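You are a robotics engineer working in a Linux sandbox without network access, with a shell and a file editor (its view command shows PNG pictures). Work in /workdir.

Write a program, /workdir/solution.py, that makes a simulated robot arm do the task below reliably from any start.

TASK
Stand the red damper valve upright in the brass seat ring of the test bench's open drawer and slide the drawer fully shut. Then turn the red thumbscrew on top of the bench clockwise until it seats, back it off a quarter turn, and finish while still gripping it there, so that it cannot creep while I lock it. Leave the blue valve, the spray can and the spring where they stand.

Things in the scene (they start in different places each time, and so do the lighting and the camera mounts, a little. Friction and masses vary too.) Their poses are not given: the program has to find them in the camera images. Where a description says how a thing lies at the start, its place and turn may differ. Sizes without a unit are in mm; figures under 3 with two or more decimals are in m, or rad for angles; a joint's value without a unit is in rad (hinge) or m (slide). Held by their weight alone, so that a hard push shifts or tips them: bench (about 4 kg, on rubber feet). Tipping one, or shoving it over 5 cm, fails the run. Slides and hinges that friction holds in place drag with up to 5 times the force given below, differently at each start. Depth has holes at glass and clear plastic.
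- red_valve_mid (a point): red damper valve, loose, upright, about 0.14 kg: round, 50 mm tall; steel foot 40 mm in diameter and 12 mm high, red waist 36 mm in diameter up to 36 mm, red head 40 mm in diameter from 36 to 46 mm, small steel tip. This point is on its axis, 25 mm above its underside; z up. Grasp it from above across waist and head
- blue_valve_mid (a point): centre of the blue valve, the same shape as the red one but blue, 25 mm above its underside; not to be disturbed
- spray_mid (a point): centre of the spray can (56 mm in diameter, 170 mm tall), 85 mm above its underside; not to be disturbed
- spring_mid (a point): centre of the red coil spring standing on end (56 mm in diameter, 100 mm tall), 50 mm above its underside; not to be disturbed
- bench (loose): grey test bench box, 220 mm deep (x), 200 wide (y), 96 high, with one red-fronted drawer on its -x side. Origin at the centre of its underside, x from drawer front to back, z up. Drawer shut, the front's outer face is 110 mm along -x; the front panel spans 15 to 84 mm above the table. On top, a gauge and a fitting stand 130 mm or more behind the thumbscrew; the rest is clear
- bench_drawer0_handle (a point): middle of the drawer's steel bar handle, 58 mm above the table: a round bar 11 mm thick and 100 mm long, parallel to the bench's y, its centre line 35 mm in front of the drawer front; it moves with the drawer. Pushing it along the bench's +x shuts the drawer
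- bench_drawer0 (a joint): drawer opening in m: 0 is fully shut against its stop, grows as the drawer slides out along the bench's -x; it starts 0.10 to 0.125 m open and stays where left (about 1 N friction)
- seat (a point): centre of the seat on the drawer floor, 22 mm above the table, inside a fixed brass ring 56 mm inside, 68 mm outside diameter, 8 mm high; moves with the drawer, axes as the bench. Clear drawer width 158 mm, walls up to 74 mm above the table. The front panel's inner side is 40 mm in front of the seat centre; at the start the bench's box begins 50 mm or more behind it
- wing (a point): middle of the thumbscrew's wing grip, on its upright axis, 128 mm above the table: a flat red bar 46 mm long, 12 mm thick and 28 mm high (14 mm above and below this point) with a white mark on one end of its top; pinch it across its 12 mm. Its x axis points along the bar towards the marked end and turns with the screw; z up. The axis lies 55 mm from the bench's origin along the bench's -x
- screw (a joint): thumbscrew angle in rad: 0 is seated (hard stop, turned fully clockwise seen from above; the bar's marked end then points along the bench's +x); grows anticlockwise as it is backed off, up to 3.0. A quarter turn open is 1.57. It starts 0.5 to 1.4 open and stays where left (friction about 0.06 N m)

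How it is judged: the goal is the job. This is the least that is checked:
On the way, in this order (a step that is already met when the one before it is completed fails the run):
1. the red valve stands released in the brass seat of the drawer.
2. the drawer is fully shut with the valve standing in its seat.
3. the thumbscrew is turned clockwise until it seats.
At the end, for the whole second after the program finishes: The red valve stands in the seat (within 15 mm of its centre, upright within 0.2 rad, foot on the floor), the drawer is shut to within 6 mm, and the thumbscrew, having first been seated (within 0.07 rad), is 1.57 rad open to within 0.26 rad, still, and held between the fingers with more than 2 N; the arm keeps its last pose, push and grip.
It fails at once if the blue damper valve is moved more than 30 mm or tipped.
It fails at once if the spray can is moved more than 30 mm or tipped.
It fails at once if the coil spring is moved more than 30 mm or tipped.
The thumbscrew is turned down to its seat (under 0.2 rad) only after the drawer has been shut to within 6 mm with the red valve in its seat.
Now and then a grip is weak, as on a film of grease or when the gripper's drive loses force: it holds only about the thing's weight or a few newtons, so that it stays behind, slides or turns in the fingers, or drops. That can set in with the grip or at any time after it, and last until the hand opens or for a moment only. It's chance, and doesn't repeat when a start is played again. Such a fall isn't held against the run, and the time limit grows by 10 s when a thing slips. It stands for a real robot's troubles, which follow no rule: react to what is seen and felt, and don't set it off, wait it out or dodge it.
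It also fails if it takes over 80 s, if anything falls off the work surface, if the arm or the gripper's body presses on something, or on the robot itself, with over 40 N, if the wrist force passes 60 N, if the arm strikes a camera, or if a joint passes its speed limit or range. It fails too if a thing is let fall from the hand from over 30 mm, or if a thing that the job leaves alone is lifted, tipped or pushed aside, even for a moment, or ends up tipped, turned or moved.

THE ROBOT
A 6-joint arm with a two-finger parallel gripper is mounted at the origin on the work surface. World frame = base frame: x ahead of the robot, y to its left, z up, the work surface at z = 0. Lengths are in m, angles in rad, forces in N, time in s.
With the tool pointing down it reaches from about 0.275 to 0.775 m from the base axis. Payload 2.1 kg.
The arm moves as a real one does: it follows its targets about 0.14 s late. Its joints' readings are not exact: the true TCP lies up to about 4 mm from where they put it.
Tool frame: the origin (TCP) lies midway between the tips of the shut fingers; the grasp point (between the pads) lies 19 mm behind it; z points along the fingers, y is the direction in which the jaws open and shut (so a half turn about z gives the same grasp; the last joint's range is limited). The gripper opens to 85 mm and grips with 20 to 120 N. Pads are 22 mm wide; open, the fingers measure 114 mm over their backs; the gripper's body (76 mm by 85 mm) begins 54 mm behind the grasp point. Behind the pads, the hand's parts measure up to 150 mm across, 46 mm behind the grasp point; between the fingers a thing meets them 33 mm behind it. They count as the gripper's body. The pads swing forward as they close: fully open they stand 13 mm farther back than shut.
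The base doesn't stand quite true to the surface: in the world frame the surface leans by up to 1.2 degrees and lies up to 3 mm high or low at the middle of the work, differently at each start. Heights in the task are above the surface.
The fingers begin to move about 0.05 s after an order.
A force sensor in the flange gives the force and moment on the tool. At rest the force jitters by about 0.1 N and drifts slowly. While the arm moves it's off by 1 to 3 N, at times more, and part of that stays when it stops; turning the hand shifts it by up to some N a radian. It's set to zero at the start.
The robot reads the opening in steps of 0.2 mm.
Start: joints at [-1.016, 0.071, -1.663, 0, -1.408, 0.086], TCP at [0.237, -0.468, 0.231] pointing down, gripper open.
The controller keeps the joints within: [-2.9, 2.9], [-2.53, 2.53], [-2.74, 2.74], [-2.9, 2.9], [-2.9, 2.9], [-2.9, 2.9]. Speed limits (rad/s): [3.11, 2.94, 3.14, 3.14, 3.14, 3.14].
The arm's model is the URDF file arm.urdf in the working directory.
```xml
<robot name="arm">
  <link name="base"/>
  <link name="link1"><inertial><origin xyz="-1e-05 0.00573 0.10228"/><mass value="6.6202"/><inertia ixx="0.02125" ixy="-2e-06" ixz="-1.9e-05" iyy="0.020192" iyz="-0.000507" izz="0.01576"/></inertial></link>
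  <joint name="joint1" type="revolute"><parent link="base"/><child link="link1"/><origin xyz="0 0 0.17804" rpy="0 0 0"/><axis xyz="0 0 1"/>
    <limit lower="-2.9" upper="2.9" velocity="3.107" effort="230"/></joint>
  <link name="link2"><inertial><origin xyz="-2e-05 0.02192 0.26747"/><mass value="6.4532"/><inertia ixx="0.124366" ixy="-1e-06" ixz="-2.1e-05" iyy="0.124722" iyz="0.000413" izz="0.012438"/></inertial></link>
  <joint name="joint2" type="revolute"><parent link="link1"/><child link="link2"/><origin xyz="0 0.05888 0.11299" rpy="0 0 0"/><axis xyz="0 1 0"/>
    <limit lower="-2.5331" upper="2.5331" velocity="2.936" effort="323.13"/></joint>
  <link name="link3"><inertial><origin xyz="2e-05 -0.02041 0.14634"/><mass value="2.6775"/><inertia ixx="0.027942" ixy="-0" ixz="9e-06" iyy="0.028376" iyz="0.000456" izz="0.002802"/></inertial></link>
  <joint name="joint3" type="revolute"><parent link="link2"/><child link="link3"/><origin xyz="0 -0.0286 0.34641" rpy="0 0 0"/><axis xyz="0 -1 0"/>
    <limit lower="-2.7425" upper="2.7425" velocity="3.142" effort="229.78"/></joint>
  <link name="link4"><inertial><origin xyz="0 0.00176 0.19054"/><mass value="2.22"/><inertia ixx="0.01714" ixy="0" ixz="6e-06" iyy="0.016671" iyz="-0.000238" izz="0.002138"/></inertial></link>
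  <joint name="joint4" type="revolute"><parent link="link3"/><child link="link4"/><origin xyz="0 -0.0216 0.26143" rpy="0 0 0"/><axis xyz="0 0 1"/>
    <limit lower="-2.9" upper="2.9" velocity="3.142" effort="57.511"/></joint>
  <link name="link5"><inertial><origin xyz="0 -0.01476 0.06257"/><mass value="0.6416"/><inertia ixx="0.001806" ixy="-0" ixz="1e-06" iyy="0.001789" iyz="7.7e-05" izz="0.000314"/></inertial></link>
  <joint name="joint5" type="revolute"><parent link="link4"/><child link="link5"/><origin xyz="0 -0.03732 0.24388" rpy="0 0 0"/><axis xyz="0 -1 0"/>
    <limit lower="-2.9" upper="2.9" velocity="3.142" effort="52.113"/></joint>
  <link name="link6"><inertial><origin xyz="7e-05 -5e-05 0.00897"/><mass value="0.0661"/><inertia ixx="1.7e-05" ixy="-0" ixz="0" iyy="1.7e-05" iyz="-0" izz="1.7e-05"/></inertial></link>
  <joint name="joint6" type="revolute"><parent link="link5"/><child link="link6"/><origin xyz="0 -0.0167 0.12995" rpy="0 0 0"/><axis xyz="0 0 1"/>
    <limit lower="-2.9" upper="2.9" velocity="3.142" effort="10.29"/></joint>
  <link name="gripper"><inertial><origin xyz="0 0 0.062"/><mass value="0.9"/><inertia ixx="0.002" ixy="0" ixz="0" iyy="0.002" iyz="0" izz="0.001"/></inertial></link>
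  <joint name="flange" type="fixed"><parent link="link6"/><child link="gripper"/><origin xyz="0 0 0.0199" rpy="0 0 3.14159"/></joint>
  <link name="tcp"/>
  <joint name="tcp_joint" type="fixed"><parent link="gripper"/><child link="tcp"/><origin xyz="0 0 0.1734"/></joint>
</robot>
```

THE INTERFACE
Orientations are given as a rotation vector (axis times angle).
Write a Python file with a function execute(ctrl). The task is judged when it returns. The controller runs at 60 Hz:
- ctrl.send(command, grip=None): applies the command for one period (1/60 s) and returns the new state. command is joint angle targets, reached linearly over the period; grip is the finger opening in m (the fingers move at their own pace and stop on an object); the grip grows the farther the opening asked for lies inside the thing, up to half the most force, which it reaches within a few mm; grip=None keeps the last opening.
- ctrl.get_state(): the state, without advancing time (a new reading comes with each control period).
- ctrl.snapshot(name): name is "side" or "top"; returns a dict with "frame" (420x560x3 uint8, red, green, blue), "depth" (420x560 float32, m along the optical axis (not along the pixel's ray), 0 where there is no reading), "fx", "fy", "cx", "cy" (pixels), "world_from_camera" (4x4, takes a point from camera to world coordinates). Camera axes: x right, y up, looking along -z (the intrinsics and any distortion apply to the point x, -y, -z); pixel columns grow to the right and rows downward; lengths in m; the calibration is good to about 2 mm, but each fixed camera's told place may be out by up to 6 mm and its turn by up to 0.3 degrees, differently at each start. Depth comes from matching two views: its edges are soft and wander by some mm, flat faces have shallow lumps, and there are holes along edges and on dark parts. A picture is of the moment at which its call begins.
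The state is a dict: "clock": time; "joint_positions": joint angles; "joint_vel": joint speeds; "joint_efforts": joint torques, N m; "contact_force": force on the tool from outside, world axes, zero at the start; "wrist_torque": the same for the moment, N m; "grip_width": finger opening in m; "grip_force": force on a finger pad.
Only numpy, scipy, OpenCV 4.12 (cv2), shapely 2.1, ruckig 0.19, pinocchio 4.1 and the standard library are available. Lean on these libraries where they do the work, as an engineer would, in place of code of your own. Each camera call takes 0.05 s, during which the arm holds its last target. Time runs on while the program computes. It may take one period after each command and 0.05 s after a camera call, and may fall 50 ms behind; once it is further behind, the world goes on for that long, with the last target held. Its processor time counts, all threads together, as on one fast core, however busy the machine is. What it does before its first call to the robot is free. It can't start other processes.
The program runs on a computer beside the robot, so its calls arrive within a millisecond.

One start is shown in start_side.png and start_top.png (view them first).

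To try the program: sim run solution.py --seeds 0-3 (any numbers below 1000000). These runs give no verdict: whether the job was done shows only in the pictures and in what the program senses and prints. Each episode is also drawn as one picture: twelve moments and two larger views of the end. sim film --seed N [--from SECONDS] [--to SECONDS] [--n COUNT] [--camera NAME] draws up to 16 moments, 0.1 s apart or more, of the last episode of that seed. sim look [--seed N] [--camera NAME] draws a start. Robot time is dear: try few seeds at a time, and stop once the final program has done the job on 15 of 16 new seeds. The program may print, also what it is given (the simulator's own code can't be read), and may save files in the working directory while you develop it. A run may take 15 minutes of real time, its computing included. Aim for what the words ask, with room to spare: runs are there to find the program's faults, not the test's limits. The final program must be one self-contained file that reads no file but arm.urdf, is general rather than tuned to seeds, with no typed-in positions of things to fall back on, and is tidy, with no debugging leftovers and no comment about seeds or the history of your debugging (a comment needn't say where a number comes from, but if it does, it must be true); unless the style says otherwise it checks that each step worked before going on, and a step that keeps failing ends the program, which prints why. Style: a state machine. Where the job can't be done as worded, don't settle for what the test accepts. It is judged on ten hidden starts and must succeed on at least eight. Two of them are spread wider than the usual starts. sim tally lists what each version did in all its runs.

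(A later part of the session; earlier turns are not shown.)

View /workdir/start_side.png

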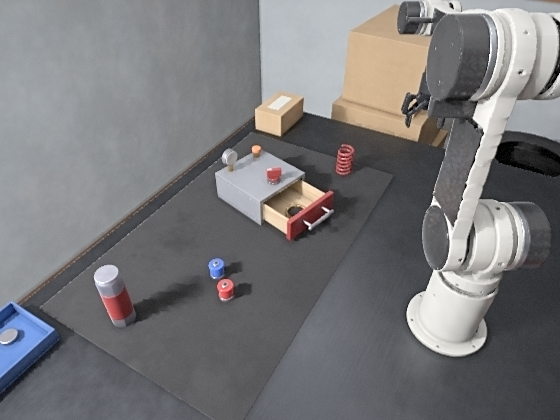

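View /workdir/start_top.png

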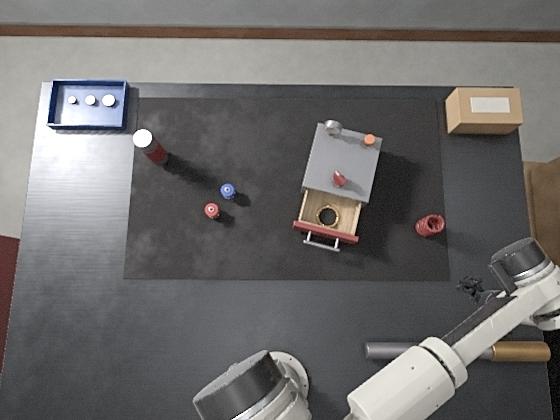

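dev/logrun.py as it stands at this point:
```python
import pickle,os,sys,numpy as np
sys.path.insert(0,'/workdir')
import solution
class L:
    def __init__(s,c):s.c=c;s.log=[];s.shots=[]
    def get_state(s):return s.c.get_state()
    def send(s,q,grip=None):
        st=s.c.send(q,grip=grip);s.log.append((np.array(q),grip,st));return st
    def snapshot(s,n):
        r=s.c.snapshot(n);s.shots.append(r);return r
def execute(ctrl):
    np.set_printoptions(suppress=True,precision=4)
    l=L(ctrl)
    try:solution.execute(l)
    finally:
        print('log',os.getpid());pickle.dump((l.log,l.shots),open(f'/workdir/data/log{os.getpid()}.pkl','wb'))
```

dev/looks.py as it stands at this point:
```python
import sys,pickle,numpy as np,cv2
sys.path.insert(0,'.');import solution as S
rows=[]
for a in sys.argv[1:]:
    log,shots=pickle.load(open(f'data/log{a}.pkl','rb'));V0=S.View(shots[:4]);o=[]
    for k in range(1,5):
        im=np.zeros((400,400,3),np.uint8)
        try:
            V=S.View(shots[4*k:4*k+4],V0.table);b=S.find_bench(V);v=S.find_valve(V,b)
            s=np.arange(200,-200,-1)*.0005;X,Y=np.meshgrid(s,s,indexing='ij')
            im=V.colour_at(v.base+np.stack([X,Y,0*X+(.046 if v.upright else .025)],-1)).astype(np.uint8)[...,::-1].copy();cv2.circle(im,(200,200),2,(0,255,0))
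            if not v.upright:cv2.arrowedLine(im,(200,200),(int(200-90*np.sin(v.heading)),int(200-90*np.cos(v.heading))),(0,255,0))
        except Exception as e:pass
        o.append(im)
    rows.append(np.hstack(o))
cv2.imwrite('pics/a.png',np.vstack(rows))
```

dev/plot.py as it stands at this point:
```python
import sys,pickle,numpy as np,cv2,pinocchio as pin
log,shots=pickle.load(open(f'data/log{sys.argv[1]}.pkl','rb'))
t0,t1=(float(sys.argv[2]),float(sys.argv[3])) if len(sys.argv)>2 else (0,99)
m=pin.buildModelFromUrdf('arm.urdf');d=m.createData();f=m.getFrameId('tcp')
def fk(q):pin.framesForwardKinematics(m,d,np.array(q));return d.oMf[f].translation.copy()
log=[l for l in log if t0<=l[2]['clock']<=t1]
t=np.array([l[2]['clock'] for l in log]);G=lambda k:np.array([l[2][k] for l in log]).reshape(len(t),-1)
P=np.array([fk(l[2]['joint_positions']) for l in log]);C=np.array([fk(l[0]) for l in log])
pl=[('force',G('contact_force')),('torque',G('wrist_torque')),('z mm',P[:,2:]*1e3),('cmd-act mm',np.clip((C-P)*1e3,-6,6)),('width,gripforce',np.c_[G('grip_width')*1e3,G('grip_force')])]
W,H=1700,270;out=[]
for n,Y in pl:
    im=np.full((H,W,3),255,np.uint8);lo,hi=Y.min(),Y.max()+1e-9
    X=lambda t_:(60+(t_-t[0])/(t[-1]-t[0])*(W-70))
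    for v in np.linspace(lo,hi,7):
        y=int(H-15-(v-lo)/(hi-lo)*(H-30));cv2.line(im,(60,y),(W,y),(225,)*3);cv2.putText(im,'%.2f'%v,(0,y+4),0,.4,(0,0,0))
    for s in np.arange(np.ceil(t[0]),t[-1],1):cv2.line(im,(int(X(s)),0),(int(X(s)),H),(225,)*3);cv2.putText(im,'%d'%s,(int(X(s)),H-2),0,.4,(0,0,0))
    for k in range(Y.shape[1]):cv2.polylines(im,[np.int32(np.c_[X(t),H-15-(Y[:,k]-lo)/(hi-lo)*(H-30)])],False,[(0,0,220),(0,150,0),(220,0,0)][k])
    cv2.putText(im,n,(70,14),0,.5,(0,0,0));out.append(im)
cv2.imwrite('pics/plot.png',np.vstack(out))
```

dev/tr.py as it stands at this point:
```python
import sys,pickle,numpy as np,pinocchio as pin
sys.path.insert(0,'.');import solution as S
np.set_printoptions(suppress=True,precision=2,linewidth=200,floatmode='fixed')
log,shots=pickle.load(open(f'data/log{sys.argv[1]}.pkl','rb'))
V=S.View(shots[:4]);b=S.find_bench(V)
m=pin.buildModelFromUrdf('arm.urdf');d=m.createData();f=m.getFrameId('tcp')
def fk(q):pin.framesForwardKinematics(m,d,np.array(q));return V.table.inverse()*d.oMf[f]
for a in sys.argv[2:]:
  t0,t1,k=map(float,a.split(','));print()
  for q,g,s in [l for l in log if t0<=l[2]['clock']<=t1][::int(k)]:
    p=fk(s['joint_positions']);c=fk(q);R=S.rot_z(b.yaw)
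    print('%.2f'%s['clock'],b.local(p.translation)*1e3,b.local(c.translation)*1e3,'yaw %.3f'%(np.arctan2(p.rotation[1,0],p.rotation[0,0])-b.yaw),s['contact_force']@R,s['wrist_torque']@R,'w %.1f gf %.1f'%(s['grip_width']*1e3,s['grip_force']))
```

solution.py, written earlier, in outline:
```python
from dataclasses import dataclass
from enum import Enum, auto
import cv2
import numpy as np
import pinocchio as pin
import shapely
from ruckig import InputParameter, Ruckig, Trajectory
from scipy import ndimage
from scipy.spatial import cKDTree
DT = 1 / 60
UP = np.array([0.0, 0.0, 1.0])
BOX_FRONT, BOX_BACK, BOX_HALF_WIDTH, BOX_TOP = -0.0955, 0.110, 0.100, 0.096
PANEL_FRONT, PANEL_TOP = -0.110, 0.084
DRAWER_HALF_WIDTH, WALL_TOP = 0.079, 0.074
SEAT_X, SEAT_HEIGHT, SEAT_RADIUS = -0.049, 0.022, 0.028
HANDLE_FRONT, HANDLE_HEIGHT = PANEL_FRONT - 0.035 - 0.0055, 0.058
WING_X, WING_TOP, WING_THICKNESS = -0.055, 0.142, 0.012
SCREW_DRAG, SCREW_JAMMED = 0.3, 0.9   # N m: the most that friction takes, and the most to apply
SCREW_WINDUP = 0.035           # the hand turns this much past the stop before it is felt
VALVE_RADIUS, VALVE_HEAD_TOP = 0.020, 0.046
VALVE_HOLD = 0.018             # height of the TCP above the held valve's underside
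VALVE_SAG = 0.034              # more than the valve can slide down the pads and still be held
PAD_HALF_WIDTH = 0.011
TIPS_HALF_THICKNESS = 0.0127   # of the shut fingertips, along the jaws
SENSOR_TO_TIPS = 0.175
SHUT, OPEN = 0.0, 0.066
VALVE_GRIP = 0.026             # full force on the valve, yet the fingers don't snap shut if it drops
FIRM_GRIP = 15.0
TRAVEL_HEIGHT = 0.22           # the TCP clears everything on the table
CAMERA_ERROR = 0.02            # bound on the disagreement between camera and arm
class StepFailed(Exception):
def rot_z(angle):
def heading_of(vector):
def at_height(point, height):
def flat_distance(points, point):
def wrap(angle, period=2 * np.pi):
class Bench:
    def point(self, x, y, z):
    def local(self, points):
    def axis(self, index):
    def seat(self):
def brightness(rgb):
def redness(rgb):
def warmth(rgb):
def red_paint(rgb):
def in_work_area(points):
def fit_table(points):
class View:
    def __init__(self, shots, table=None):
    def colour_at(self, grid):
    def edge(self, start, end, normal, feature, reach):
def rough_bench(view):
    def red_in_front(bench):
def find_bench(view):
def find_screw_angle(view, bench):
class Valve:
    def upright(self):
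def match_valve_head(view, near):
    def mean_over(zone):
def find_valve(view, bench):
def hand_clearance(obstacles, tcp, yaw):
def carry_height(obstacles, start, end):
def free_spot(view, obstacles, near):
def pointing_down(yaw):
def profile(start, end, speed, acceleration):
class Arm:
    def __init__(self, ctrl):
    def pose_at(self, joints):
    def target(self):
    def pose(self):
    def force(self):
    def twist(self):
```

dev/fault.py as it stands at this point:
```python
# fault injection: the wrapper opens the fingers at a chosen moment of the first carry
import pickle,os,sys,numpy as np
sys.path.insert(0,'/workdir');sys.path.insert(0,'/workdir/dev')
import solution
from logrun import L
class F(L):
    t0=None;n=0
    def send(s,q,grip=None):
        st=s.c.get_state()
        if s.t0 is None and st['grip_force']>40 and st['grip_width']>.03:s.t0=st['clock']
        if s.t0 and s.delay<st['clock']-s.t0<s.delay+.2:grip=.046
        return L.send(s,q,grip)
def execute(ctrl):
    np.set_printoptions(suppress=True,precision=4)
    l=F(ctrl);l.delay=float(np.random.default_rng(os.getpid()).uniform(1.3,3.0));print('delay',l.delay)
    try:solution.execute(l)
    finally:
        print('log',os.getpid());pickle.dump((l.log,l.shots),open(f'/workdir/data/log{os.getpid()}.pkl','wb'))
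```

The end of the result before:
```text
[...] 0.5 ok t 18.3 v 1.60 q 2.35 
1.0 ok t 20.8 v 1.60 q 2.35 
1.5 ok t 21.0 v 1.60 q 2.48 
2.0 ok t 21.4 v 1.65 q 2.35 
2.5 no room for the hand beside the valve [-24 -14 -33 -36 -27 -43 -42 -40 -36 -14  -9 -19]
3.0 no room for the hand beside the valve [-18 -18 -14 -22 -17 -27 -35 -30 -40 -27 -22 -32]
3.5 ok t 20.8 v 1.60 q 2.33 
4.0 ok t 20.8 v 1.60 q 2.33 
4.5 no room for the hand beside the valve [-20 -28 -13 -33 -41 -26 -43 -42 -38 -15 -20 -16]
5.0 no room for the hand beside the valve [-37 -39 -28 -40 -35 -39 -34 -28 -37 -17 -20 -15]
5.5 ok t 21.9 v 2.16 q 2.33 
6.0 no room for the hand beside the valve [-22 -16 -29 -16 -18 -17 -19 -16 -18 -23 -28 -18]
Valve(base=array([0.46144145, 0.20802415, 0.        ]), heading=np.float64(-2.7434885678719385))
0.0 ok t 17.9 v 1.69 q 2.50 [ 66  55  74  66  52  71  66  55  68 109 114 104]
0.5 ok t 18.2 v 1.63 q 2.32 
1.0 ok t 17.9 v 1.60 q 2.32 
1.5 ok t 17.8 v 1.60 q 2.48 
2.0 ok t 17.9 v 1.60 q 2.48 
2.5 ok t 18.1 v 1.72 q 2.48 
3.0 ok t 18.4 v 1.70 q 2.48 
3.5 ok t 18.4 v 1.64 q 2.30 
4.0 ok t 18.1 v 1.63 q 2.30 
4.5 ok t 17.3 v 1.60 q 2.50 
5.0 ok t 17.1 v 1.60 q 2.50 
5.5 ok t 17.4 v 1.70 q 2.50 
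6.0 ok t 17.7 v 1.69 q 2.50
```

```bash
cd /workdir; sed -i 's/uniform(1.3,3.0)/uniform(1.4,2.3)/' dev/fault.py; cat > dev/fault2.py <<'E'
# fault injection: the wing grip goes slack until the hand next opens, once in each turning phase
import pickle,os,sys,numpy as np
sys.path.insert(0,'/workdir');sys.path.insert(0,'/workdir/dev')
import solution
from logrun import L
class F(L):
    t0=None;n=0
    def send(s,q,grip=None):
        st=s.c.get_state()
        if s.t0 is None and st['grip_force']>40 and .008<st['grip_width']<.013 and grip==0:s.t0=st['clock']
        if s.t0 and grip>0:s.t0=None;s.n+=1
        if s.t0 and s.n<2 and st['clock']-s.t0>(1.0,3.9)[s.n]:grip=.0135
        return L.send(s,q,grip)
def execute(ctrl):
    l=F(ctrl)
    try:solution.execute(l)
    finally:
        print('log',os.getpid());pickle.dump((l.log,l.shots),open(f'/workdir/data/log{os.getpid()}.pkl','wb'))
E
sim run dev/fault.py --seeds 14-16; sim run dev/fault2.py --seeds 17
```

```text
seed 14: ran (71.17 s, 0.22 s of it while the program computed)
  peaks (forces smoothed over 0.04 s; joint_speed as a share of its limit): {'wrist_N': 20.14, 'joint_speed': 0.52}
  printed:
    delay 1.4621627365541845
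      0.0 s  SURVEY
      0.3 s  TOUCH_BENCH
     10.7 s  PICK_VALVE
     14.8 s  PLACE_VALVE
     16.6 s  PLACE_VALVE failed: the valve slipped out of the fingers
     16.6 s  RECOVER_VALVE
     19.1 s  RIGHT_VALVE
     38.9 s  PICK_VALVE
     42.7 s  PLACE_VALVE
     48.6 s  CHECK_VALVE
     50.9 s  the valve stands 2.1 mm from the seat's centre
     50.9 s  SHUT_DRAWER
     57.5 s  CHECK_DRAWER
     59.8 s  REACH_SCREW
     62.2 s  GRIP_SCREW
     63.8 s  SEAT_SCREW
     66.4 s  the thumbscrew seats with the hand at -0.027 rad to the bench
     66.4 s  BACK_OFF
     69.8 s  Done: valve seated, drawer shut, thumbscrew held a quarter turn open
    log 21780
seed 15: stopped at 90.00 s: out of time (90.0 s, 0.21 s of it while the program computed)
  peaks (forces smoothed over 0.04 s; joint_speed as a share of its limit): {'wrist_N': 19.51, 'joint_speed': 0.52}
  printed:
    delay 1.4041470136550869
      0.0 s  SURVEY
      0.2 s  TOUCH_BENCH
     11.1 s  PICK_VALVE
     14.9 s  PLACE_VALVE
     16.6 s  PLACE_VALVE failed: the valve slipped out of the fingers
     16.6 s  RECOVER_VALVE
     18.9 s  RIGHT_VALVE
     23.5 s  RIGHT_VALVE failed: the arm cannot reach [0.453 0.26  0.09 ]
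     23.5 s  RECOVER_VALVE
     29.4 s  RIGHT_VALVE
     35.7 s  RIGHT_VALVE failed: the hand was stopped on its way
     35.7 s  RECOVER_VALVE
     41.7 s  RIGHT_VALVE
     62.7 s  PICK_VALVE
     66.5 s  PLACE_VALVE
     72.1 s  CHECK_VALVE
     74.5 s  the valve stands 1.6 mm from the seat's centre
     74.5 s  SHUT_DRAWER
     81.4 s  CHECK_DRAWER
     83.8 s  REACH_SCREW
     86.1 s  GRIP_SCREW
     87.6 s  SEAT_SCREW
     89.8 s  the thumbscrew seats with the hand at -0.027 rad to the bench
     89.8 s  BACK_OFF
    log 21781
seed 16: ran (70.01 s, 0.19 s of it while the program computed)
  peaks (forces smoothed over 0.04 s; joint_speed as a share of its limit): {'wrist_N': 21.94, 'joint_speed': 0.52}
  printed:
    delay 1.788745446215546
      0.0 s  SURVEY
      0.2 s  TOUCH_BENCH
     10.9 s  PICK_VALVE
     15.0 s  PLACE_VALVE
     17.1 s  PLACE_VALVE failed: the valve slipped out of the fingers
     17.1 s  RECOVER_VALVE
     19.4 s  RIGHT_VALVE
     38.7 s  PICK_VALVE
     42.4 s  PLACE_VALVE
     47.9 s  CHECK_VALVE
     50.3 s  the valve stands 1.6 mm from the seat's centre
     50.3 s  SHUT_DRAWER
     57.0 s  CHECK_DRAWER
     59.4 s  REACH_SCREW
     61.7 s  GRIP_SCREW
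     63.2 s  SEAT_SCREW
     65.2 s  the thumbscrew seats with the hand at -0.009 rad to the bench
     65.2 s  BACK_OFF
     68.6 s  Done: valve seated, drawer shut, thumbscrew held a quarter turn open
    log 21778
seed 14 drawn, picture: /workdir/pics/film_28_14.png
seed 15 drawn, picture: /workdir/pics/film_28_15.png
seed 16 drawn, picture: /workdir/pics/film_28_16.png
3 run
seed 17: ran (46.95 s, 0.05 s of it while the program computed)
  peaks (forces smoothed over 0.04 s; joint_speed as a share of its limit): {'wrist_N': 15.3, 'joint_speed': 0.52}
  printed:
      0.0 s  SURVEY
      0.2 s  TOUCH_BENCH
     10.6 s  PICK_VALVE
     14.7 s  PLACE_VALVE
     20.4 s  CHECK_VALVE
     22.8 s  the valve stands 0.8 mm from the seat's centre
     22.8 s  SHUT_DRAWER
     29.4 s  CHECK_DRAWER
     31.8 s  REACH_SCREW
     34.0 s  GRIP_SCREW
     35.6 s  SEAT_SCREW
     36.1 s  SEAT_SCREW failed: the grip on the wing gave way
     36.1 s  GRIP_SCREW
     37.7 s  SEAT_SCREW
     40.0 s  the thumbscrew seats with the hand at -0.019 rad to the bench
     40.0 s  BACK_OFF
     41.2 s  BACK_OFF failed: the grip on the wing gave way
     41.2 s  GRIP_SCREW
     42.7 s  BACK_OFF
     45.6 s  Done: valve seated, drawer shut, thumbscrew held a quarter turn open
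    log 27610
seed 17 drawn, picture: /workdir/pics/film_29_17.png
1 run
```

```bash
cd /workdir; python3 dev/looks.py 21781 21780 21778; python3 dev/plot.py 21781 14 62; python3 dev/tr.py 21781 23.0,23.7,10 33.5,35.9,6; python3 - <<'E'
import pickle,numpy as np
log,_=pickle.load(open('data/log21781.pkl','rb'))
for l in log:
    if 23.3<l[2]['clock']<23.5 or 35.6<l[2]['clock']<35.7:print(l[0].round(2))
E
```

View /workdir/pics/a.png

View /workdir/pics/plot.png

```text

23.00 [-107.79  173.72    6.30] [-107.86  173.64   14.73] yaw -1.246 [ 0.94 -0.05 -1.89] [ 0.00 -0.01  0.00] w 48.8 gf 62.0
23.17 [-109.75  172.78   20.48] [-107.86  173.64   48.49] yaw -1.245 [ 0.90 -0.45 -3.60] [-0.01  0.03  0.00] w 48.8 gf 62.0
23.33 [-108.22  174.45   57.05] [-107.86  173.64   79.40] yaw -1.245 [ 0.56 -0.20 -2.09] [0.00 0.02 0.00] w 48.8 gf 62.1
23.50 [-107.42  174.98   82.18] [-107.86  173.64   85.74] yaw -1.245 [ 1.34 -0.03 -0.81] [-0.00  0.02  0.01] w 48.8 gf 62.1
23.67 [-108.17  173.85   85.05] [-107.86  173.64   84.77] yaw -1.246 [ 0.80 -0.45 -2.08] [-0.00  0.04  0.01] w 48.8 gf 62.1

33.51 [-116.17  171.23   40.71] [-116.17  171.23   37.51] yaw 0.262 [-3.08 -1.34  1.19] [ 0.05 -0.11  0.06] w 66.0 gf 0.0
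33.61 [-116.18  171.24   38.21] [-116.17  171.23   35.01] yaw 0.262 [-3.21 -1.58  0.93] [ 0.05 -0.11  0.04] w 66.0 gf 0.0
33.71 [-116.17  171.22   35.70] [-116.17  171.23   32.51] yaw 0.262 [-3.40 -1.42  0.72] [ 0.05 -0.10  0.05] w 66.0 gf 0.0
33.81 [-116.16  171.21   33.22] [-116.17  171.23   30.01] yaw 0.262 [-3.60 -1.53  0.33] [ 0.03 -0.10  0.04] w 66.0 gf 0.0
33.91 [-116.17  171.22   30.72] [-116.17  171.23   27.51] yaw 0.262 [-3.01 -1.49  0.37] [ 0.04 -0.10  0.05] w 66.0 gf 0.0
34.01 [-116.16  171.21   28.22] [-116.17  171.23   25.01] yaw 0.262 [-3.71 -1.43  0.56] [ 0.05 -0.10  0.05] w 66.0 gf 0.0
34.11 [-116.17  171.24   25.72] [-116.17  171.23   22.51] yaw 0.262 [-3.43 -1.96  0.78] [ 0.06 -0.09  0.03] w 66.0 gf 0.0
34.21 [-116.18  171.23   23.20] [-116.17  171.23   20.01] yaw 0.262 [-3.26 -1.17  0.67] [ 0.04 -0.10  0.05] w 66.0 gf 0.0
34.31 [-116.18  171.23   20.72] [-116.17  171.23   17.51] yaw 0.262 [-3.28 -1.25  0.69] [ 0.04 -0.10  0.05] w 66.0 gf 0.0
34.41 [-116.16  171.23   18.22] [-116.17  171.23   15.01] yaw 0.262 [-3.13 -1.37  0.68] [ 0.04 -0.09  0.04] w 66.0 gf 0.0
34.51 [-116.18  171.22   15.70] [-116.17  171.23   12.51] yaw 0.262 [-3.66 -1.23  0.71] [ 0.04 -0.10  0.05] w 66.0 gf 0.0
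34.61 [-116.15  171.22   13.22] [-116.17  171.23   10.01] yaw 0.262 [-3.38 -1.27  0.94] [ 0.04 -0.10  0.05] w 66.0 gf 0.0
34.71 [-116.18  171.21   10.70] [-116.17  171.23    7.51] yaw 0.262 [-3.42 -1.78  0.78] [ 0.04 -0.10  0.05] w 66.0 gf 0.0
34.81 [-116.18  171.22    8.20] [-116.17  171.23    5.49] yaw 0.262 [-2.88 -1.20  0.52] [ 0.04 -0.10  0.04] w 66.0 gf 0.0
34.91 [-116.29  171.14    6.10] [-116.17  171.23    5.43] yaw 0.262 [-3.25 -1.07  0.51] [ 0.04 -0.10  0.04] w 66.0 gf 0.0
35.01 [-116.29  171.14    5.42] [-116.17  171.23    5.43] yaw 0.262 [-3.49 -1.07  0.78] [ 0.04 -0.10  0.05] w 66.0 gf 0.0
35.11 [-116.21  171.20    5.41] [-116.17  171.23    5.43] yaw 0.262 [-3.52 -1.40  0.76] [ 0.05 -0.11  0.05] w 66.0 gf 0.0
35.21 [-116.19  171.22    5.41] [-116.17  171.23    5.43] yaw 0.262 [-3.44 -1.18  0.71] [ 0.04 -0.10  0.05] w 55.4 gf 0.0
35.31 [-116.19  171.21    5.42] [-116.17  171.23    5.43] yaw 0.262 [-3.49 -3.07  1.56] [-0.39 -0.05  0.06] w 40.3 gf 1.1
35.41 [-115.91  171.48    5.81] [-116.17  171.23    5.43] yaw 0.262 [-3.05 -1.17 10.35] [ 0.07 -0.14  0.05] w 37.3 gf 58.9
35.51 [-115.91  171.49    5.81] [-116.17  171.23    5.64] yaw 0.262 [-3.02 -0.83 10.54] [ 0.07 -0.14  0.06] w 37.3 gf 58.9
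35.61 [-115.89  171.51    5.91] [-116.17  171.23   10.85] yaw 0.262 [-2.34 -0.88  4.15] [ 0.04 -0.26  0.05] w 37.3 gf 59.6
35.71 [-117.00  170.83    8.10] [-116.34  171.23    6.50] yaw 0.262 [-3.76 -1.36 -1.07] [-0.02 -0.02  0.06] w 37.3 gf 60.2
35.81 [-116.46  171.21    8.62] [-116.34  171.23   10.27] yaw 0.262 [-3.13 -1.11 -1.81] [ 0.04 -0.09  0.05] w 37.3 gf 60.2
[ 0.36  0.48 -1.47  0.02 -1.18  1.83]
[ 0.36  0.48 -1.47  0.02 -1.18  1.83]
[ 0.36  0.47 -1.47  0.02 -1.19  1.83]
[ 0.36  0.47 -1.47  0.02 -1.19  1.83]
[ 0.36  0.47 -1.47  0.02 -1.19  1.83]
[ 0.36  0.47 -1.47  0.02 -1.19  1.83]
[ 0.36  0.47 -1.47  0.02 -1.19  1.83]
[ 0.36  0.47 -1.47  0.02 -1.2   1.83]
[ 0.36  0.47 -1.47  0.02 -1.2   1.83]
[ 0.36  0.47 -1.47  0.02 -1.2   1.83]
[ 0.36  0.47 -1.47  0.02 -1.2   1.83]
[ 0.37  0.54 -1.54  0.02 -1.06  0.33]
[ 0.37  0.54 -1.53  0.02 -1.06  0.33]
[ 0.37  0.54 -1.53  0.02 -1.06  0.33]
[ 0.37  0.53 -1.53  0.02 -1.07  0.33]
[ 0.37  0.55 -1.54  0.02 -1.05  0.33]
[ 0.37  0.55 -1.54  0.02 -1.05  0.33]
```

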